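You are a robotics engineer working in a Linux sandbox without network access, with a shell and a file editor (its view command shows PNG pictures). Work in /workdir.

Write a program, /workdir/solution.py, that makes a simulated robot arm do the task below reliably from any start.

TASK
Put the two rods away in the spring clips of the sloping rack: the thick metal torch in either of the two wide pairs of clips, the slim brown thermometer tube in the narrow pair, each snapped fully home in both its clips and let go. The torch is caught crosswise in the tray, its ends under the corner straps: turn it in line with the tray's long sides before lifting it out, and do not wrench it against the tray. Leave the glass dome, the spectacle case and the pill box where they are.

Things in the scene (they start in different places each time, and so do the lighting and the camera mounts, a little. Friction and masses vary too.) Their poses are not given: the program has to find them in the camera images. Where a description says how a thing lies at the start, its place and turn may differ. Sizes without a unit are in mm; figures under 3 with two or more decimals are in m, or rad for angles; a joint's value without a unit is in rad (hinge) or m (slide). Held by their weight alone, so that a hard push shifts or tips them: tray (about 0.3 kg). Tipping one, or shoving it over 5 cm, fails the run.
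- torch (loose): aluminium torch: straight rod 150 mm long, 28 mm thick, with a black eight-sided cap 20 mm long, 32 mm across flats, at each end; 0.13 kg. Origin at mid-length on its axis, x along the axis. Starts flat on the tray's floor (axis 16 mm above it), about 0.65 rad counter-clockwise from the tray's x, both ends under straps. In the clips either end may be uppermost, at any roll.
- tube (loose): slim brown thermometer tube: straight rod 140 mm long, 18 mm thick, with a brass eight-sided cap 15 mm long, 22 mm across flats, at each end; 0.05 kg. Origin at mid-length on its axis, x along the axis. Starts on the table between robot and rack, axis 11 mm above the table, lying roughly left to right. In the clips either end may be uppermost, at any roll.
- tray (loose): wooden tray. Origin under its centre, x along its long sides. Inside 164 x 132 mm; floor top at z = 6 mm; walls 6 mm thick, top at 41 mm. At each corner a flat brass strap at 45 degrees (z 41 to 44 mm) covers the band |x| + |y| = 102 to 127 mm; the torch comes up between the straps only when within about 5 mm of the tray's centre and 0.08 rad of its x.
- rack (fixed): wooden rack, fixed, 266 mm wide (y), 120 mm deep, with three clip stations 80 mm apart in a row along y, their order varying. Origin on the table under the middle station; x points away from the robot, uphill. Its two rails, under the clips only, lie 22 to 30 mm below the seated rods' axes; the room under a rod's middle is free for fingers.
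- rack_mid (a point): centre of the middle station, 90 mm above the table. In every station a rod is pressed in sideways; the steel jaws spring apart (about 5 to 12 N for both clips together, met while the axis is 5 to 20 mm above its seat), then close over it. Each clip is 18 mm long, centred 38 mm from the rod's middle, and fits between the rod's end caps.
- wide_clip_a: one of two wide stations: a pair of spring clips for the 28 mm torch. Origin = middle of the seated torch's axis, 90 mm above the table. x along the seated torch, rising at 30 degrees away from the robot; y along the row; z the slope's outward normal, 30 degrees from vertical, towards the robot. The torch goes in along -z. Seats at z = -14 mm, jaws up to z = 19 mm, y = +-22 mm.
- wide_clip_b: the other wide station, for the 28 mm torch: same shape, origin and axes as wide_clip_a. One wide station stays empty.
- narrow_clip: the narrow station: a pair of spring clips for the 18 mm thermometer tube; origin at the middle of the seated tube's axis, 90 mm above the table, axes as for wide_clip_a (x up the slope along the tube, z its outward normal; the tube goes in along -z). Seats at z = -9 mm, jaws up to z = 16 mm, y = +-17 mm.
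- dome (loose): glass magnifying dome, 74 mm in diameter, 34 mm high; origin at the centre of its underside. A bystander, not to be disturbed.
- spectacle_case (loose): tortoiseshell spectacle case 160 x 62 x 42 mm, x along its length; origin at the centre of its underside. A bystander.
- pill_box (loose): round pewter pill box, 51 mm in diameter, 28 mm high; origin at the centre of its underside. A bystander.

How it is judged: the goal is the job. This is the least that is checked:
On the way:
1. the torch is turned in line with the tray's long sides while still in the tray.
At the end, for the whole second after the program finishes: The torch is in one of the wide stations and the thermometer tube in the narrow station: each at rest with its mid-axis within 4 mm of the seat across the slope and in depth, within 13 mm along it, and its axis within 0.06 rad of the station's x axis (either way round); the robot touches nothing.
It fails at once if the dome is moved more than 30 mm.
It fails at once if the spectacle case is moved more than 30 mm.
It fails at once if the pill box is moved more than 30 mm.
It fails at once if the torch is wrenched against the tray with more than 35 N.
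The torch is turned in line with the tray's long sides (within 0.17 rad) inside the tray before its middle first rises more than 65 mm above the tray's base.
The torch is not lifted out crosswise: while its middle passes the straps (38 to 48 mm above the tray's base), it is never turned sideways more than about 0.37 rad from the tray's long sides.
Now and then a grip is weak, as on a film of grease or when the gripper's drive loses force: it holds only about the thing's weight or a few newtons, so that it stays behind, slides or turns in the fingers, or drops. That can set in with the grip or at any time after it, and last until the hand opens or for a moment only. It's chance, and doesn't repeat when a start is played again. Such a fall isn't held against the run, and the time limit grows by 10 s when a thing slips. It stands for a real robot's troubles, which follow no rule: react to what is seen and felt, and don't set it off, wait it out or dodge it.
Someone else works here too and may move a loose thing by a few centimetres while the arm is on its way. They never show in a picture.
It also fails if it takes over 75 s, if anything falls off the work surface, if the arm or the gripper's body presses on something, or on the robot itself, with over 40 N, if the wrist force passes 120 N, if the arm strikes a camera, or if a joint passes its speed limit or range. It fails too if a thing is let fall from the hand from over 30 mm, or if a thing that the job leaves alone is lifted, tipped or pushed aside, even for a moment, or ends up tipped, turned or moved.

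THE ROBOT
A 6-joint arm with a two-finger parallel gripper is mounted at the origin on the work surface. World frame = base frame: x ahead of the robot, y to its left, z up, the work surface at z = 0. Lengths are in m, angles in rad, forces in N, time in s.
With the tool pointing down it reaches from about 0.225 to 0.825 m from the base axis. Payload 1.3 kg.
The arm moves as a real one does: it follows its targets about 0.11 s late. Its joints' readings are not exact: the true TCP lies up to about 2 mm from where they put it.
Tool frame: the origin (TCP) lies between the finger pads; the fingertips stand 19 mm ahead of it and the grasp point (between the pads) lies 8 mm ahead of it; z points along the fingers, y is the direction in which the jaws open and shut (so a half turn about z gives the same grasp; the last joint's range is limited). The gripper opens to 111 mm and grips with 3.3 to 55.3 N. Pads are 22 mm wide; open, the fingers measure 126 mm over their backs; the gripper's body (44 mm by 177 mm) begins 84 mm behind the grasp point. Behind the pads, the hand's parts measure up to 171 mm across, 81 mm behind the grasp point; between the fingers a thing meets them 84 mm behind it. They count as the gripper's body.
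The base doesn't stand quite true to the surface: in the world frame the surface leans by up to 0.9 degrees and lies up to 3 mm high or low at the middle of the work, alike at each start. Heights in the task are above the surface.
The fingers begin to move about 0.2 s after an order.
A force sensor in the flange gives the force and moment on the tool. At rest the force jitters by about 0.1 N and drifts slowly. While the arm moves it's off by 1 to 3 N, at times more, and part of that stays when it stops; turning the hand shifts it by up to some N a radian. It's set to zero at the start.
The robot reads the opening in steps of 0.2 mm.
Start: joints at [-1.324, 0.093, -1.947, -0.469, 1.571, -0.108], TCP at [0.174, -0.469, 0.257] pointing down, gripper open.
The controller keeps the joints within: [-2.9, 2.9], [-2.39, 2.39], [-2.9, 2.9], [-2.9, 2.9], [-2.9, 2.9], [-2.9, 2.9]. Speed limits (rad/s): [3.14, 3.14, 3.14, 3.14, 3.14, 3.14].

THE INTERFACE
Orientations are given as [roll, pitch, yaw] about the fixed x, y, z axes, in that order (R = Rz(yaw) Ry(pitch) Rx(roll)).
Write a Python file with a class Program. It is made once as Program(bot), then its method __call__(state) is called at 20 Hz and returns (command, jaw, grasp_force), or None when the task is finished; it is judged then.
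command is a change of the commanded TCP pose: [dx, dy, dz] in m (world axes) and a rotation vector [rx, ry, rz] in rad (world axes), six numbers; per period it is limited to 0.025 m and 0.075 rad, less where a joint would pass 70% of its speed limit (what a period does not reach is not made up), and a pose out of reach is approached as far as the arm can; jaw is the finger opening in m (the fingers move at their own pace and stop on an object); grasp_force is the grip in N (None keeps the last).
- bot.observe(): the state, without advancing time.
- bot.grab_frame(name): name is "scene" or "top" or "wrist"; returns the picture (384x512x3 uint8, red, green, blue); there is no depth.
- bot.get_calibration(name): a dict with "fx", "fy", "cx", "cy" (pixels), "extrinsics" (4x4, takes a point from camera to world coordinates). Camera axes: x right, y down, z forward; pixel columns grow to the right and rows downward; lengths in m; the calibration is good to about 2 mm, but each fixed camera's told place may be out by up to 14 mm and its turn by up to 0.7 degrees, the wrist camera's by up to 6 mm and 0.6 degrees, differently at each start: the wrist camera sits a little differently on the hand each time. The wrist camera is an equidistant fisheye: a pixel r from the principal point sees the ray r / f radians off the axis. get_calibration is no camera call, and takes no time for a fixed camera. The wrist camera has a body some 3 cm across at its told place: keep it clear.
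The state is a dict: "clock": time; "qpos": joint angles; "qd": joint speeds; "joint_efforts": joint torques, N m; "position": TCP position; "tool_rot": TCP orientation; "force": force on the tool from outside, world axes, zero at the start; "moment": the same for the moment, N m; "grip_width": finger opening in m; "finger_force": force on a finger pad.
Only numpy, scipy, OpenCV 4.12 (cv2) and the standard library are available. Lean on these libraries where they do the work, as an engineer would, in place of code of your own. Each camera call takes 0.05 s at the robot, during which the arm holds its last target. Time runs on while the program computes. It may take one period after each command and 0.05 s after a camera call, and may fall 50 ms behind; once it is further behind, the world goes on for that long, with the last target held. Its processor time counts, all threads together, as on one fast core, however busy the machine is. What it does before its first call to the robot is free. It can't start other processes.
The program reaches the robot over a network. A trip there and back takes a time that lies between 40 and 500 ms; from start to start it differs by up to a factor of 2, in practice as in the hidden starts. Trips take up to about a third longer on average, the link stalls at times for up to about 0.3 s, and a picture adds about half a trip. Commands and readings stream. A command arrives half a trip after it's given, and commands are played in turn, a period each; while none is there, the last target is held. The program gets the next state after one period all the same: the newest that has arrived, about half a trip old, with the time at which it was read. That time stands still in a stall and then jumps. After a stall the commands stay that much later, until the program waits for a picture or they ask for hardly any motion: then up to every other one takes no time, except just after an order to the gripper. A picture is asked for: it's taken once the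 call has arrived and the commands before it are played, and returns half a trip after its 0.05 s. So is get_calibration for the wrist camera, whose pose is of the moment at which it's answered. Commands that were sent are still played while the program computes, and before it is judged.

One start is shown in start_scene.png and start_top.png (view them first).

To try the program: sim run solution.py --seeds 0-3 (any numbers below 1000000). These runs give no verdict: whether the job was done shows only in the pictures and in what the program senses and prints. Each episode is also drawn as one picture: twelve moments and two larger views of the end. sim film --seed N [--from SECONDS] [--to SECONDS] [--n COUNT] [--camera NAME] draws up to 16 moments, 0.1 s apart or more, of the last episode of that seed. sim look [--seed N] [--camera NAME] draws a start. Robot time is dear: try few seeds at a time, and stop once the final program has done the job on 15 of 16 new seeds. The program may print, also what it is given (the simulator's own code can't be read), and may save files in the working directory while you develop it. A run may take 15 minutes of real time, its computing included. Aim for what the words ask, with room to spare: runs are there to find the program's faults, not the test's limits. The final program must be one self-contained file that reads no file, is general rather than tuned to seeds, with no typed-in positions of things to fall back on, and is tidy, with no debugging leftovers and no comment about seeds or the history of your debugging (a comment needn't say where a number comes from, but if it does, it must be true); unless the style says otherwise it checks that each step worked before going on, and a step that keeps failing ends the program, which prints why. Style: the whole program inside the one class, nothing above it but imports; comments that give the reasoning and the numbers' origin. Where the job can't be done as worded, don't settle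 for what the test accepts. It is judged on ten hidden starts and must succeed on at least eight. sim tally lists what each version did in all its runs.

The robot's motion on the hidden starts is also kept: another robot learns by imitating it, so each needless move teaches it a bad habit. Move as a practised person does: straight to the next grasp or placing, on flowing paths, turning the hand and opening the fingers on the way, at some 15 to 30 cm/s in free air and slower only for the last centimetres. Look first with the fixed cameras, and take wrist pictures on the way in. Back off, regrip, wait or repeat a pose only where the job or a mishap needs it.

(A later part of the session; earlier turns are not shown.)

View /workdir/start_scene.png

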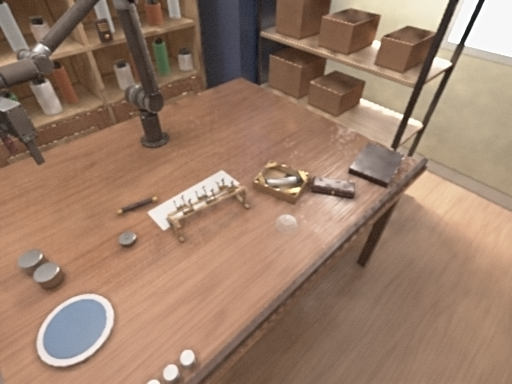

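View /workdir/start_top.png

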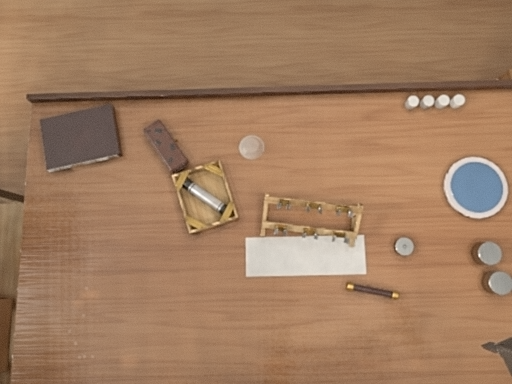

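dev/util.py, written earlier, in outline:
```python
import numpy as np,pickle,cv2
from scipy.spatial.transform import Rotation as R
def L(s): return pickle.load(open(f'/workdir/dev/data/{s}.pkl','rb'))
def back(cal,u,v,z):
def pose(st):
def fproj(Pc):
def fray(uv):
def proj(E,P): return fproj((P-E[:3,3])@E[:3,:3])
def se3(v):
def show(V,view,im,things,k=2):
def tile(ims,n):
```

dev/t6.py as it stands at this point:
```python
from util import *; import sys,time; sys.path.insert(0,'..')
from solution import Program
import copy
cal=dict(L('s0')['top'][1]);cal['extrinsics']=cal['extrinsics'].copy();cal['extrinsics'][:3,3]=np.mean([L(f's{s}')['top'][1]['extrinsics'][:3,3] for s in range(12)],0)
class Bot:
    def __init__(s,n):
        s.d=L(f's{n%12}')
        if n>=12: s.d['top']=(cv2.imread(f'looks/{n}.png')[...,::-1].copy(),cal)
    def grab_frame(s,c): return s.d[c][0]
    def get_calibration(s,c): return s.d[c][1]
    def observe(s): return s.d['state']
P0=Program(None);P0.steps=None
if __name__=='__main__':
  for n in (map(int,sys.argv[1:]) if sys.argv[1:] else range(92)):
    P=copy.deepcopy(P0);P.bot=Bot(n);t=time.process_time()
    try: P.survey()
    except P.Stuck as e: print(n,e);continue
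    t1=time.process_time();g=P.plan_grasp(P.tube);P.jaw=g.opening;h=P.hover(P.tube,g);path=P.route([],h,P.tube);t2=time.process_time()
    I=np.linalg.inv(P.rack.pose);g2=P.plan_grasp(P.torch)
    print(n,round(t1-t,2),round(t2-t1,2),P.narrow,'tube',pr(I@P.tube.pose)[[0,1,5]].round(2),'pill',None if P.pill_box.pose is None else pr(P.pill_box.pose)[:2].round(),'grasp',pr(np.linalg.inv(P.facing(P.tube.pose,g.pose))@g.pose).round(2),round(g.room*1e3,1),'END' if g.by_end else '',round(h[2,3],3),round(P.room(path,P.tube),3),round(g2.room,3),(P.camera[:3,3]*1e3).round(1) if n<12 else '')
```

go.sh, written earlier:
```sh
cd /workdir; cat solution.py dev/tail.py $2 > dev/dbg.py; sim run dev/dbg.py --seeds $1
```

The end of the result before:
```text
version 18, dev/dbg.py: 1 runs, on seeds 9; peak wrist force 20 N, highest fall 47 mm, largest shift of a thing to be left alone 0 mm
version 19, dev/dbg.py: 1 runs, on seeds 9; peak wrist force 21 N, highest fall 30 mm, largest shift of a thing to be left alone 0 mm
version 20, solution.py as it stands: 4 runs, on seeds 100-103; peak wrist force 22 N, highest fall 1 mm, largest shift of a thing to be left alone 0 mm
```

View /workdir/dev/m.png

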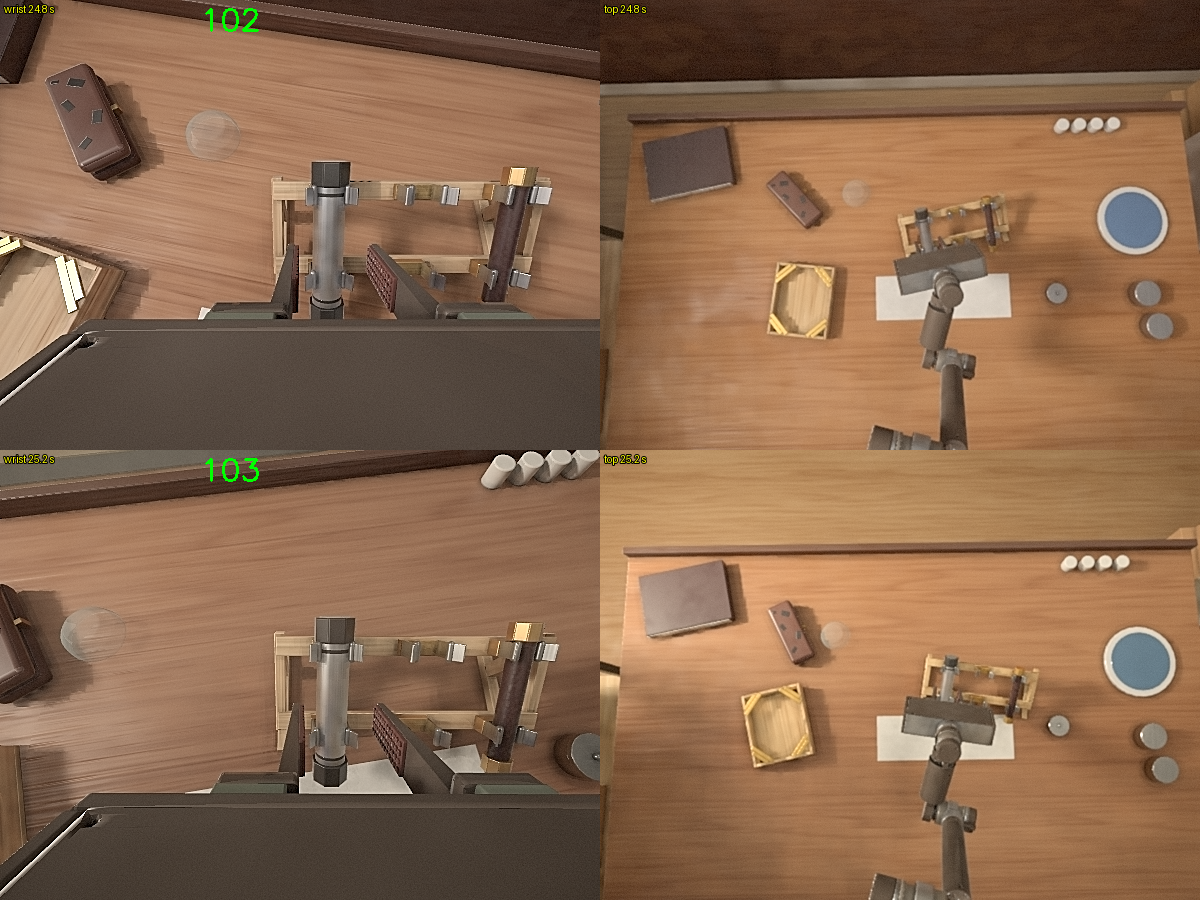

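```bash
cd /workdir && bash dev/go.sh 100,103
```

```text
seed 100: ran (25.22 s, 0.93 s of it while the program computed)
  peaks (forces smoothed over 0.04 s; joint_speed as a share of its limit): {'wrist_N': 20.23, 'joint_speed': 0.38}
  printed:
    0.47 survey rack (642.0 -233.6 0.5 | 0.013 -0.006 -0.159) 0 tube (492.0 -203.1 10.6 | 0.007 0.013 -1.654) tray (460.2 281.6 5.2 | 0.009 -0.011 0.285) [0.88, 0.59, 0.4, 0.51, 0.16, 0.75]
    3.48 hover#1 tube (495.4 -184.3 10.7 | 0.000 0.013 -1.682) [0.57, 0.46] rack (646.0 -214.1 1.3 | 0.013 -0.006 -0.160)
    5.33 closed 0.0172 35.0 (-0.0 0.0 -2.9 | 0.000 0.000 0.000)
    8.10 inhand#2 (1.0 0.1 -2.9 | 0.000 -0.001 -0.002) [0.45, 0.59] [0.59]
    8.10 rack True (645.9 -213.0 1.2 | 0.015 -0.006 -0.160) [0.51, 0.59, 0.51] {-1: 2.51, 0: 2.91, 1: 2.62}
    9.82 press [-4.   2.1 17.8] goal z -6.0 (2.2 -0.9 -0.6 | 0.005 -0.016 -0.001) 35
    10.43 clips#4 (-10.8 -0.4 -0.2 | -0.000 0.009 -0.002) [0.6]
    13.77 hover#5 torch (466.0 300.5 27.5 | -0.000 -0.014 0.897) [0.51, 0.56] tray (465.9 301.1 5.8 | 0.010 -0.011 0.271)
    15.57 closed 0.0273 35.0 (-0.0 0.0 0.0 | 0.000 0.000 0.000)
    17.27 turned (-0.4 -0.6 22.9 | -0.003 -0.001 0.002) tray moved (0.1 -0.5 -0.5 | 0.001 -0.000 -0.003) [0.45, 0.61, 0.51, 0.6]
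    20.58 inhand#8 (-0.2 -0.0 -0.0 | -0.000 0.000 -0.001) [0.6, 0.52] [0.52]
    20.58 rack True (646.2 -210.9 0.2 | 0.013 -0.006 -0.154) [0.45, 0.53, 0.48] {-1: 3.42, 0: 3.97, 1: 3.59}
    22.29 press [-4.5 -0.2 20.3] goal z -6.0 (3.6 -3.2 0.5 | -0.006 -0.018 -0.006) 35
    22.91 clips#10 (-9.0 -0.3 1.0 | 0.000 -0.011 -0.003) [0.36]
    Both rods are seated in their clips.
    saved 65_21
seed 103: ran (25.11 s, 1.01 s of it while the program computed)
  peaks (forces smoothed over 0.04 s; joint_speed as a share of its limit): {'wrist_N': 21.44, 'joint_speed': 0.7}; upsets: ['tube was moved 18 mm at 2.0 s']
  printed:
    0.43 survey rack (547.5 -136.6 0.9 | 0.013 -0.006 -0.162) -1 tube (452.5 -147.7 10.9 | 0.010 0.010 -1.390) tray (464.6 349.1 6.0 | 0.010 -0.010 0.204) [0.85, 0.43, 0.6, 0.67, 0.41]
    3.37 hover#1 tube (449.9 -187.7 10.6 | 0.000 0.010 -1.396) [0.53, 0.42] rack (547.7 -157.4 1.7 | 0.016 -0.007 -0.162)
    5.42 closed 0.0172 35.0 (10.0 0.0 -4.1 | 0.000 0.000 0.000)
    7.92 inhand#2 (9.3 0.1 -4.0 | -0.000 -0.000 -0.000) [0.29, 0.18] [0.42, 0.47]
    7.92 rack True (548.0 -157.3 2.7 | 0.015 -0.006 -0.162) [0.56, 0.5, 0.5] {-1: 2.66, 0: 2.35, 1: 2.34}
    9.63 press [-3.8  2.9 16.9] goal z -6.0 (0.8 -0.6 -1.3 | 0.007 -0.016 -0.003) 35
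    10.23 clips#4 (-8.9 -0.2 0.4 | 0.000 -0.013 -0.001) [0.49]
    13.66 hover#5 torch (470.4 331.8 28.2 | 0.000 -0.014 0.869) [0.51, 0.59] tray (468.6 334.2 7.7 | 0.010 -0.010 0.209)
    15.52 closed 0.0273 35.0 (0.0 0.0 0.0 | 0.000 0.000 0.000)
    17.25 turned (-0.2 -0.4 21.5 | -0.005 -0.002 -0.002) tray moved (0.6 -0.9 -0.5 | 0.001 0.000 -0.000) [0.46, 0.64, 0.53, 0.68]
    20.50 inhand#8 (-0.1 -0.2 0.1 | 0.000 -0.000 -0.001) [0.68, 0.61] [0.61]
    20.50 rack True (547.2 -155.8 0.3 | 0.013 -0.006 -0.160) [0.52, 0.45, 0.5] {-1: 3.7, 0: 3.26, 1: 3.34}
    22.21 press [-4.4 -0.4 22.3] goal z -6.0 (3.2 -2.0 0.5 | -0.005 -0.023 -0.001) 35
    22.80 clips#10 (-9.5 -0.6 1.6 | -0.000 0.004 -0.003) [0.49]
    Both rods are seated in their clips.
    saved 55_16
seed 100 drawn, picture: /workdir/pics/film_41_100.png
seed 103 drawn, picture: /workdir/pics/film_41_103.png
2 run
```

```bash
cd /workdir/dev && cat > js.py <<'EOF'
from util import *
from t6 import P0
import sys
d=L('run_'+sys.argv[1])
for i,(st,g,j) in enumerate(d['log']):
    if 9.5<st['clock']<15.5 or abs(st['qd']).max()>1.6: print(round(st['clock'],2),pr(g).round(2),pr(pose(st)@P0.tool_to_hand).round(2),st['qpos'].round(2),st['qd'].round(1))
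EOF
python3 js.py 55_16 | cut -c1-220
```

```text
9.68 [ 524.46 -235.96   86.24    0.02   -0.53   -0.17] [ 525.68 -236.84   89.43    0.03   -0.55   -0.17] [-0.61  0.68 -2.25 -1.85  1.81 -0.38] [ 0.  0. -0. -0. -0.  0.]
9.73 [ 523.39 -235.81   88.08    0.02   -0.53   -0.17] [ 525.67 -236.85   89.41    0.03   -0.55   -0.17] [-0.61  0.68 -2.25 -1.85  1.81 -0.38] [-0. -0. -0.  0.  0. -0.]
9.78 [ 522.83 -235.74   89.05    0.02   -0.53   -0.17] [ 525.68 -236.87   89.44    0.03   -0.55   -0.17] [-0.61  0.68 -2.25 -1.85  1.81 -0.38] [ 0. -0.  0. -0. -0.  0.]
9.83 [ 522.7  -235.72   89.26    0.02   -0.53   -0.17] [ 525.68 -236.85   89.43    0.03   -0.55   -0.17] [-0.61  0.68 -2.25 -1.85  1.81 -0.38] [-0. -0. -0. -0.  0. -0.]
9.88 [ 522.7  -235.72   89.26    0.02   -0.53   -0.17] [ 525.67 -236.86   89.43    0.03   -0.55   -0.17] [-0.61  0.68 -2.25 -1.85  1.81 -0.38] [-0. -0. -0.  0. -0. -0.]
9.93 [ 522.7  -235.72   89.26    0.02   -0.53   -0.17] [ 525.64 -236.84   89.47    0.03   -0.54   -0.17] [-0.61  0.68 -2.25 -1.85  1.81 -0.38] [ 0.  -0.   0.   0.1 -0.   0. ]
9.98 [ 522.7  -235.72   89.26    0.02   -0.53   -0.17] [ 525.05 -237.14   87.54    0.02   -0.54   -0.18] [-0.6   0.68 -2.25 -1.84  1.81 -0.38] [ 0.1  0.  -0.1  0.1 -0.6 -0. ]
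10.03 [ 522.64 -235.71   89.38    0.02   -0.53   -0.17] [ 524.11 -235.91   85.7     0.02   -0.53   -0.17] [-0.6   0.68 -2.25 -1.83  1.8  -0.38] [ 0.   0.   0.  -0.1  0.2 -0. ]
10.36 [ 522.33 -235.67   89.91    0.02   -0.53   -0.17] [ 523.18 -235.4    88.88    0.02   -0.53   -0.17] [-0.6   0.67 -2.25 -1.83  1.8  -0.38] [ 0. -0. -0.  0.  0. -0.]
10.41 [ 521.56 -235.56   91.24    0.02   -0.53   -0.17] [ 523.34 -234.65   89.12    0.02   -0.53   -0.17] [-0.6   0.67 -2.25 -1.83  1.8  -0.38] [ 0. -0. -0.  0. -0. -0.]
10.46 [ 520.16 -235.37   93.65    0.02   -0.53   -0.17] [ 523.62 -233.79   89.39    0.02   -0.53   -0.17] [-0.6   0.67 -2.25 -1.83  1.8  -0.38] [-0. -0. -0.  0.  0. -0.]
10.51 [ 518.06 -235.08   97.28    0.02   -0.53   -0.17] [ 523.21 -234.33   89.54    0.02   -0.53   -0.17] [-0.6   0.67 -2.25 -1.83  1.8  -0.38] [-0. -0. -0.  0. -0. -0.]
10.56 [ 515.32 -234.71  101.99    0.02   -0.53   -0.17] [ 522.86 -234.46   89.83    0.02   -0.53   -0.17] [-0.6   0.66 -2.25 -1.83  1.8  -0.38] [-0. -0. -0.  0. -0. -0.]
10.61 [ 512.13 -234.27  107.5     0.02   -0.53   -0.17] [ 522.35 -234.18   90.58    0.02   -0.53   -0.17] [-0.6   0.66 -2.26 -1.83  1.8  -0.38] [-0.  -0.1 -0.   0.1  0.  -0. ]
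10.66 [ 508.69 -233.8   113.43    0.02   -0.53   -0.17] [ 521.27 -234.17   92.12    0.02   -0.53   -0.17] [-0.6   0.66 -2.26 -1.82  1.8  -0.38] [-0.  -0.2 -0.1  0.1  0.  -0. ]
10.71 [ 505.21 -233.21  119.41    0.02   -0.53   -0.17] [ 519.56 -234.23   94.71    0.02   -0.53   -0.17] [-0.6   0.65 -2.26 -1.82  1.8  -0.38] [-0.  -0.2 -0.1  0.1  0.  -0. ]
10.76 [ 501.84 -232.07  125.11    0.02   -0.53   -0.17] [ 517.35 -234.11   98.53    0.02   -0.53   -0.17] [-0.61  0.63 -2.27 -1.81  1.8  -0.38] [-0.1 -0.3 -0.1  0.2  0.  -0. ]
10.81 [ 498.74 -229.65  130.15    0.02   -0.53   -0.17] [ 514.63 -233.98  103.38    0.02   -0.53   -0.17] [-0.61  0.62 -2.28 -1.8   1.8  -0.39] [-0.1 -0.4 -0.2  0.2  0.  -0.1]
10.86 [ 496.07 -225.17  134.12    0.02   -0.52   -0.16] [ 511.55 -233.72  108.93    0.02   -0.53   -0.17] [-0.61  0.6  -2.29 -1.79  1.8  -0.39] [-0.1 -0.4 -0.2  0.2  0.  -0.1]
10.91 [ 493.92 -218.15  136.78    0.02   -0.52   -0.15] [ 508.27 -233.36  114.87    0.02   -0.53   -0.17] [-0.62  0.58 -2.29 -1.78  1.81 -0.39] [-0.1 -0.4 -0.2  0.3  0.  -0.1]
10.96 [ 492.31 -208.54  138.1     0.02   -0.51   -0.13] [ 504.89 -232.74  120.8     0.02   -0.53   -0.17] [-0.62  0.55 -2.3  -1.77  1.81 -0.4 ] [-0.1 -0.4 -0.2  0.3  0.  -0.1]
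11.01 [ 491.14 -196.78  138.3     0.02   -0.5    -0.11] [ 501.58 -231.44  126.45    0.02   -0.53   -0.17] [-0.62  0.53 -2.31 -1.75  1.81 -0.4 ] [-0.  -0.4 -0.2  0.3  0.  -0.1]
11.06 [ 490.26 -183.62  137.78    0.02   -0.48   -0.08] [ 498.3  -229.29  131.41    0.02   -0.53   -0.16] [-0.62  0.51 -2.32 -1.74  1.81 -0.4 ] [ 0.  -0.4 -0.2  0.3  0.  -0.1]
11.11 [ 489.52 -169.82  136.93    0.02   -0.47   -0.06] [ 494.96 -226.21  135.32    0.02   -0.52   -0.16] [-0.62  0.49 -2.33 -1.72  1.81 -0.41] [ 0.  -0.4 -0.2  0.3  0.  -0.1]
11.16 [ 488.81 -155.87  136.      0.02   -0.46   -0.03] [ 491.56 -222.07  137.98    0.02   -0.52   -0.15] [-0.62  0.47 -2.34 -1.71  1.81 -0.41] [ 0.1 -0.3 -0.2  0.3 -0.  -0.1]
11.21 [ 488.1  -141.92  135.07    0.02   -0.45   -0.01] [ 489.3  -214.45  139.2     0.01   -0.51   -0.14] [-0.61  0.46 -2.35 -1.69  1.8  -0.42] [ 0.4 -0.3 -0.2  0.3  0.1 -0.1]
11.26 [ 487.38 -127.97  134.14    0.02   -0.43    0.02] [ 488.98 -201.17  139.69    0.02   -0.5    -0.12] [-0.59  0.44 -2.36 -1.68  1.8  -0.42] [ 0.4 -0.3 -0.2  0.3 -0.1 -0.1]
11.31 [ 486.67 -114.02  133.21    0.01   -0.42    0.04] [ 488.38 -187.91  139.33    0.02   -0.49   -0.09] [-0.56  0.43 -2.38 -1.67  1.8  -0.42] [ 0.5 -0.2 -0.2  0.3 -0.1 -0.1]
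11.36 [ 485.96 -100.06  132.28    0.01   -0.41    0.07] [ 487.67 -174.49  138.58    0.02   -0.47   -0.07] [-0.54  0.42 -2.39 -1.65  1.79 -0.43] [ 0.5 -0.2 -0.2  0.3 -0.1 -0.1]
11.41 [485.25 -86.11 131.35   0.01  -0.4    0.1 ] [ 487.12 -160.64  137.72    0.02   -0.46   -0.04] [-0.51  0.41 -2.39 -1.64  1.79 -0.43] [ 0.5 -0.2 -0.2  0.3 -0.1 -0. ]
11.46 [484.54 -72.16 130.42   0.01  -0.38   0.12] [ 486.59 -146.58  136.79    0.02   -0.45   -0.02] [-0.49  0.4  -2.4  -1.63  1.78 -0.43] [ 0.5 -0.2 -0.1  0.3 -0.1 -0. ]
11.51 [483.82 -58.21 129.49   0.01  -0.37   0.15] [ 486.09 -132.46  135.89    0.02   -0.44    0.01] [-0.46  0.39 -2.41 -1.61  1.78 -0.43] [ 0.6 -0.2 -0.1  0.3 -0.1 -0. ]
11.56 [483.11 -44.26 128.56   0.01  -0.36   0.17] [ 485.59 -118.26  134.96    0.01   -0.42    0.04] [-0.43  0.38 -2.41 -1.6   1.77 -0.43] [ 0.6 -0.2 -0.1  0.3 -0.1  0. ]
11.61 [482.4  -30.31 127.63   0.01  -0.34   0.2 ] [ 485.11 -103.97  134.07    0.01   -0.41    0.06] [-0.4   0.37 -2.42 -1.58  1.76 -0.43] [ 0.6 -0.2 -0.1  0.3 -0.1 -0. ]
11.66 [481.69 -16.36 126.7    0.01  -0.33   0.22] [484.6  -89.61 133.12   0.01  -0.4    0.09] [-0.37  0.36 -2.42 -1.57  1.76 -0.43] [ 0.6 -0.2 -0.1  0.3 -0.1  0. ]
11.71 [480.98  -2.41 125.77   0.01  -0.32   0.25] [484.1  -75.16 132.21   0.01  -0.38   0.12] [-0.34  0.35 -2.43 -1.55  1.75 -0.43] [ 0.6 -0.1 -0.   0.3 -0.1  0.1]
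11.76 [480.26  11.54 124.84   0.01  -0.3    0.28] [483.57 -60.68 131.25   0.01  -0.37   0.14] [-0.31  0.35 -2.43 -1.53  1.74 -0.43] [ 0.6 -0.1 -0.   0.3 -0.1  0.1]
11.81 [479.55  25.49 123.91   0.01  -0.29   0.3 ] [482.95 -46.13 130.32   0.01  -0.36   0.17] [-0.28  0.34 -2.43 -1.52  1.73 -0.42] [ 0.6 -0.1  0.   0.3 -0.1  0.1]
11.86 [478.84  39.44 122.98   0.01  -0.28   0.33] [481.66 -31.47 128.92   0.01  -0.34   0.2 ] [-0.25  0.33 -2.43 -1.5   1.73 -0.42] [ 0.6 -0.1 -0.   0.4 -0.1  0.1]
11.91 [478.13  53.4  122.05   0.01  -0.27   0.35] [479.75 -17.2  127.03   0.01  -0.33   0.22] [-0.21  0.33 -2.43 -1.48  1.72 -0.42] [ 0.6 -0.1  0.   0.4 -0.2  0.1]
11.96 [477.42  67.35 121.12   0.01  -0.25   0.38] [477.69  -3.22 124.95   0.01  -0.31   0.25] [-0.18  0.32 -2.42 -1.46  1.71 -0.41] [ 0.6 -0.1  0.1  0.4 -0.1  0.1]
12.01 [476.7   81.3  120.19   0.01  -0.24   0.4 ] [476.59  10.85 123.7    0.02  -0.3    0.27] [-0.15  0.32 -2.42 -1.44  1.71 -0.41] [ 0.6 -0.1  0.1  0.4 -0.2  0.1]
12.06 [475.99  95.25 119.26   0.01  -0.23   0.43] [475.92  24.57 122.8    0.01  -0.29   0.3 ] [-0.12  0.32 -2.41 -1.42  1.7  -0.4 ] [ 0.6 -0.   0.1  0.4 -0.1  0.1]
12.11 [475.28 109.2  118.33   0.01  -0.22   0.45] [475.2   38.45 121.82   0.01  -0.28   0.32] [-0.09  0.32 -2.41 -1.4   1.69 -0.4 ] [ 0.6 -0.   0.2  0.4 -0.1  0.1]
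12.16 [474.57 123.15 117.4    0.01  -0.2    0.48] [474.47  52.24 120.82   0.01  -0.26   0.35] [-0.05  0.32 -2.4  -1.38  1.68 -0.39] [ 0.6 -0.   0.2  0.4 -0.1  0.1]
12.21 [473.86 137.1  116.47   0.01  -0.19   0.5 ] [473.79  66.07 119.86   0.01  -0.25   0.37] [-0.02  0.32 -2.39 -1.36  1.68 -0.39] [ 0.6  0.   0.2  0.4 -0.1  0.1]
12.26 [473.14 151.05 115.54   0.01  -0.18   0.53] [473.06  79.87 119.19   0.01  -0.24   0.4 ] [ 0.01  0.32 -2.38 -1.34  1.67 -0.38] [ 0.6 -0.   0.2  0.4 -0.1  0.1]
12.31 [472.43 165.   114.61   0.01  -0.16   0.56] [472.56  93.72 119.05   0.01  -0.22   0.42] [ 0.04  0.32 -2.36 -1.31  1.67 -0.37] [ 0.6  0.   0.3  0.5 -0.1  0.1]
12.36 [471.72 178.95 113.68   0.01  -0.15   0.58] [472.09 107.57 119.31   0.01  -0.21   0.45] [ 0.07  0.32 -2.35 -1.29  1.66 -0.37] [ 0.6  0.   0.3  0.5 -0.1  0.1]
12.41 [471.01 192.9  112.75   0.    -0.14   0.61] [471.8  121.44 119.77   0.01  -0.2    0.48] [ 0.11  0.32 -2.33 -1.27  1.65 -0.36] [ 0.6  0.   0.3  0.5 -0.1  0.1]
12.46 [470.29 206.86 111.82   0.    -0.12   0.63] [471.4  135.32 119.5    0.01  -0.19   0.5 ] [ 0.14  0.32 -2.32 -1.24  1.65 -0.36] [ 0.6  0.1  0.3  0.5 -0.1  0.1]
12.51 [469.58 220.81 110.89   0.    -0.11   0.66] [470.64 149.13 118.68   0.01  -0.18   0.53] [ 0.17  0.32 -2.3  -1.22  1.64 -0.36] [ 0.6  0.1  0.4  0.5 -0.1  0.1]
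12.56 [468.87 234.71 109.96   0.    -0.1    0.68] [469.98 162.99 117.88   0.01  -0.17   0.55] [ 0.2   0.33 -2.28 -1.2   1.64 -0.35] [ 0.6  0.1  0.4  0.5 -0.1  0.1]
12.61 [468.18 248.36 109.05   0.    -0.09   0.71] [469.35 176.8  117.02   0.01  -0.15   0.58] [ 0.23  0.34 -2.26 -1.17  1.63 -0.35] [ 0.6  0.1  0.4  0.5 -0.1  0.1]
12.66 [467.51 261.37 108.18   0.    -0.08   0.73] [468.71 190.68 116.14   0.01  -0.14   0.6 ] [ 0.26  0.34 -2.24 -1.14  1.63 -0.34] [ 0.6  0.2  0.4  0.5 -0.1  0.1]
12.71 [466.9  273.34 107.38   0.    -0.06   0.76] [468.08 204.52 115.22   0.01  -0.13   0.63] [ 0.29  0.35 -2.22 -1.12  1.62 -0.34] [ 0.6  0.2  0.5  0.5 -0.1  0.1]
12.76 [466.36 284.01 106.67   0.    -0.05   0.77] [467.42 218.35 114.28   0.01  -0.12   0.66] [ 0.31  0.36 -2.19 -1.09  1.62 -0.34] [ 0.6  0.2  0.5  0.5 -0.1  0. ]
12.81 [465.88 293.33 106.05   0.    -0.05   0.79] [466.77 232.09 113.39   0.01  -0.1    0.68] [ 0.34  0.37 -2.17 -1.07  1.61 -0.34] [ 0.5  0.2  0.5  0.5 -0.1  0. ]
12.86 [465.46 301.46 105.51   0.    -0.04   0.81] [466.16 245.51 112.53   0.01  -0.09   0.71] [ 0.37  0.38 -2.14 -1.04  1.61 -0.34] [ 0.5  0.2  0.5  0.5 -0.1  0. ]
12.91 [465.1  308.58 105.04   0.    -0.03   0.82] [465.53 258.25 111.73   0.    -0.08   0.73] [ 0.39  0.39 -2.12 -1.02  1.6  -0.34] [ 0.5  0.2  0.5  0.5 -0.1  0. ]
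12.96 [464.79 314.7  104.63   0.    -0.03   0.83] [464.79 270.28 110.97   0.01  -0.07   0.75] [ 0.42  0.4  -2.1  -0.99  1.6  -0.33] [ 0.4  0.2  0.5  0.4 -0.   0. ]
13.01 [464.53 319.7  104.3    0.    -0.02   0.84] [463.85 281.66 110.33   0.01  -0.06   0.77] [ 0.43  0.41 -2.08 -0.97  1.6  -0.33] [0.4 0.2 0.4 0.4 0.1 0. ]
13.06 [464.35 323.39 104.05   0.    -0.02   0.85] [462.69 292.23 109.74   0.02  -0.05   0.79] [ 0.45  0.42 -2.06 -0.95  1.6  -0.33] [ 0.3  0.2  0.4  0.4 -0.  -0. ]
13.11 [464.23 325.73 103.89   0.    -0.02   0.85] [462.26 300.24 109.2    0.02  -0.05   0.8 ] [ 0.47  0.43 -2.04 -0.94  1.6  -0.33] [ 0.3  0.2  0.3  0.3 -0.   0. ]
13.16 [464.16 326.94 103.81   0.    -0.02   0.85] [462.   307.08 108.67   0.02  -0.04   0.81] [ 0.48  0.44 -2.02 -0.92  1.6  -0.33] [ 0.2  0.1  0.3  0.3 -0.  -0. ]
13.21 [464.14 327.38 103.78   0.    -0.01   0.85] [461.98 312.97 108.22   0.01  -0.03   0.82] [ 0.49  0.44 -2.01 -0.91  1.59 -0.33] [ 0.2  0.1  0.3  0.2 -0.1 -0. ]
13.26 [464.14 327.46 103.78   0.    -0.01   0.85] [462.28 317.91 107.6    0.01  -0.03   0.83] [ 0.5   0.45 -2.   -0.9   1.59 -0.33] [ 0.2  0.1  0.2  0.2 -0.1 -0. ]
13.31 [464.14 327.46 103.78   0.    -0.01   0.85] [462.57 321.61 106.94   0.01  -0.02   0.84] [ 0.51  0.46 -1.99 -0.89  1.59 -0.34] [ 0.1  0.1  0.2  0.1 -0.1 -0. ]
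13.36 [464.14 327.46 103.78   0.    -0.01   0.85] [462.78 324.19 106.29   0.01  -0.02   0.85] [ 0.51  0.46 -1.98 -0.89  1.58 -0.34] [ 0.1  0.1  0.1  0.1 -0.  -0. ]
13.41 [464.14 327.46 103.78   0.    -0.01   0.85] [462.94 325.68 105.7    0.01  -0.02   0.85] [ 0.51  0.46 -1.97 -0.88  1.58 -0.34] [ 0.   0.   0.1  0.  -0.  -0. ]
13.46 [464.17 327.48 103.65   0.    -0.01   0.85] [463.12 326.43 105.24   0.    -0.02   0.85] [ 0.52  0.47 -1.97 -0.88  1.58 -0.34] [ 0.  0.  0.  0. -0. -0.]
13.82 [464.3  327.57 103.05   0.    -0.01   0.85] [463.65 327.53 104.2    0.    -0.01   0.85] [ 0.52  0.47 -1.97 -0.88  1.58 -0.34] [ 0. -0.  0.  0. -0.  0.]
13.87 [464.64 327.79 101.57   0.    -0.01   0.86] [463.69 327.58 104.2    0.    -0.01   0.85] [ 0.52  0.47 -1.97 -0.88  1.58 -0.34] [ 0.  0.  0. -0. -0.  0.]
13.92 [465.25 328.19  98.87   0.    -0.01   0.86] [463.72 327.6  104.2    0.    -0.01   0.85] [ 0.52  0.47 -1.97 -0.88  1.58 -0.34] [ 0.  0.  0. -0. -0. -0.]
13.97 [466.12 328.75  94.81   0.    -0.01   0.86] [463.76 327.65 104.16   0.    -0.01   0.85] [ 0.52  0.47 -1.97 -0.88  1.58 -0.34] [ 0.  0.  0. -0. -0. -0.]
14.02 [467.15 329.43  89.5    0.    -0.01   0.86] [463.77 327.68 103.83   0.    -0.01   0.85] [ 0.52  0.47 -1.97 -0.88  1.58 -0.34] [ 0.  0.  0. -0. -0. -0.]
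14.07 [468.18 330.1   83.28   0.    -0.01   0.86] [463.72 327.69 102.8    0.    -0.01   0.86] [ 0.52  0.47 -1.97 -0.88  1.58 -0.34] [ 0.   0.1  0.  -0.  -0.  -0. ]
14.12 [469.04 330.67  76.55   0.    -0.01   0.87] [464.02 327.89 100.89   0.    -0.01   0.86] [ 0.52  0.48 -1.97 -0.88  1.58 -0.34] [ 0.   0.1  0.  -0.1 -0.  -0. ]
14.17 [469.64 331.08  69.64   0.    -0.01   0.87] [464.92 328.43  98.19   0.    -0.01   0.86] [ 0.52  0.48 -1.97 -0.89  1.58 -0.34] [ 0.   0.2  0.  -0.2 -0.  -0. ]
14.22 [469.98 331.34  62.75   0.    -0.01   0.87] [465.96 329.1   94.2    0.    -0.01   0.86] [ 0.52  0.49 -1.97 -0.9   1.58 -0.34] [ 0.   0.2 -0.  -0.2 -0.  -0. ]
14.27 [470.16 331.48  56.1    0.    -0.01   0.87] [466.98 329.75  88.9    0.    -0.01   0.86] [ 0.52  0.51 -1.97 -0.92  1.58 -0.34] [ 0.   0.3 -0.  -0.3 -0.  -0. ]
14.32 [470.23 331.56  49.96   0.    -0.01   0.87] [468.23 330.51  82.97   0.    -0.01   0.86] [ 0.52  0.52 -1.97 -0.93  1.58 -0.35] [ 0.   0.3  0.  -0.3 -0.  -0. ]
14.32 [470.28 331.62  44.58   0.    -0.01   0.87] [468.23 330.51  82.97   0.    -0.01   0.86] [ 0.52  0.52 -1.97 -0.93  1.58 -0.35] [ 0.   0.3  0.  -0.3 -0.  -0. ]
14.42 [470.32 331.67  40.08   0.    -0.01   0.87] [470.84 332.13  70.56  -0.    -0.02   0.87] [ 0.52  0.55 -1.97 -0.97  1.58 -0.35] [ 0.   0.3 -0.  -0.3 -0.  -0. ]
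14.47 [470.36 331.71  36.46   0.    -0.01   0.87] [471.99 332.82  64.54  -0.    -0.02   0.87] [ 0.52  0.57 -1.97 -0.98  1.58 -0.35] [-0.   0.3 -0.  -0.2  0.  -0. ]
14.52 [470.38 331.74  33.65   0.    -0.01   0.87] [472.28 332.88  59.82  -0.    -0.02   0.87] [ 0.52  0.58 -1.97 -0.99  1.58 -0.35] [ 0.   0.2 -0.  -0.3 -0.  -0. ]
14.57 [470.4  331.76  31.53   0.    -0.01   0.87] [473.07 333.46  55.75  -0.    -0.02   0.87] [ 0.52  0.59 -1.97 -1.01  1.58 -0.35] [-0.   0.2 -0.  -0.3  0.  -0. ]
14.62 [470.42 331.78  30.     0.    -0.01   0.87] [472.64 333.09  50.15  -0.    -0.02   0.87] [ 0.52  0.6  -1.97 -1.02  1.58 -0.35] [-0.   0.2 -0.1 -0.2 -0.  -0. ]
14.67 [470.43 331.79  28.99   0.    -0.01   0.87] [471.65 332.5   44.34  -0.    -0.02   0.87] [ 0.52  0.61 -1.98 -1.03  1.58 -0.35] [ 0.   0.2 -0.1 -0.2 -0.   0. ]
14.72 [470.43 331.79  28.43   0.    -0.01   0.87] [471.12 332.33  39.88  -0.    -0.02   0.87] [ 0.52  0.62 -1.98 -1.05  1.58 -0.35] [ 0.   0.2 -0.  -0.2  0.  -0. ]
14.77 [470.44 331.8   28.2    0.    -0.01   0.87] [471.03 332.24  36.58  -0.    -0.02   0.87] [ 0.52  0.63 -1.98 -1.05  1.58 -0.35] [-0.   0.1 -0.  -0.2 -0.  -0. ]
14.82 [470.44 331.8   28.15   0.    -0.01   0.87] [470.88 332.13  33.91  -0.    -0.02   0.87] [ 0.52  0.64 -1.98 -1.06  1.58 -0.35] [ 0.   0.1 -0.  -0.1 -0.  -0. ]
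14.87 [470.44 331.8   28.15   0.    -0.01   0.87] [470.67 332.12  31.91   0.    -0.02   0.87] [ 0.52  0.64 -1.98 -1.07  1.58 -0.35] [ 0.   0.1 -0.  -0.1 -0.  -0. ]
14.92 [470.44 331.8   28.15   0.    -0.01   0.87] [470.63 332.02  30.56  -0.    -0.02   0.87] [ 0.52  0.64 -1.98 -1.07  1.58 -0.35] [ 0.   0.  -0.  -0.1 -0.  -0. ]
14.97 [470.44 331.8   28.15   0.    -0.01   0.87] [470.63 331.95  29.72  -0.    -0.02   0.87] [ 0.52  0.64 -1.98 -1.07  1.58 -0.35] [ 0.  0. -0. -0.  0. -0.]
15.02 [470.44 331.8   28.15   0.    -0.01   0.87] [470.55 331.97  29.28  -0.    -0.02   0.87] [ 0.52  0.65 -1.98 -1.07  1.58 -0.35] [-0.  0. -0. -0.  0.  0.]
15.07 [470.44 331.8   28.15   0.    -0.01   0.87] [470.57 331.93  29.07  -0.    -0.02   0.87] [ 0.52  0.65 -1.98 -1.07  1.58 -0.35] [-0.  0. -0. -0.  0. -0.]
15.12 [470.44 331.8   28.15   0.    -0.01   0.87] [470.57 331.93  29.01  -0.    -0.02   0.87] [ 0.52  0.65 -1.98 -1.07  1.58 -0.35] [ 0.  0. -0. -0.  0.  0.]
15.17 [470.44 331.8   28.15   0.    -0.01   0.87] [470.44 332.01  28.97  -0.    -0.02   0.87] [ 0.52  0.65 -1.99 -1.07  1.58 -0.35] [ 0.  0. -0. -0.  0.  0.]
15.22 [470.44 331.8   28.15   0.    -0.01   0.87] [470.26 332.22  28.94  -0.    -0.02   0.87] [ 0.52  0.65 -1.99 -1.07  1.58 -0.35] [ 0.  0. -0.  0.  0.  0.]
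15.27 [470.44 331.8   28.15   0.    -0.01   0.87] [470.16 332.24  28.89  -0.    -0.02   0.87] [ 0.52  0.65 -1.99 -1.07  1.58 -0.35] [-0. -0. -0.  0.  0.  0.]
15.32 [470.44 331.8   28.15   0.    -0.01   0.87] [470.12 332.26  28.85  -0.    -0.02   0.87] [ 0.52  0.65 -1.99 -1.07  1.58 -0.35] [ 0. -0. -0.  0.  0.  0.]
15.37 [470.44 331.8   28.15   0.    -0.01   0.87] [470.06 332.29  28.81  -0.    -0.02   0.87] [ 0.52  0.65 -1.99 -1.07  1.58 -0.35] [ 0.  0. -0. -0.  0.  0.]
15.42 [470.44 331.8   28.15   0.    -0.01   0.87] [470.01 332.3   28.77  -0.    -0.02   0.87] [ 0.52  0.65 -1.99 -1.07  1.58 -0.35] [ 0.  0. -0.  0.  0.  0.]
15.47 [470.44 331.8   28.15   0.    -0.01   0.87] [470.01 332.29  28.76  -0.    -0.02   0.87] [ 0.52  0.65 -1.99 -1.07  1.58 -0.35] [-0. -0. -0. -0.  0.  0.]
```

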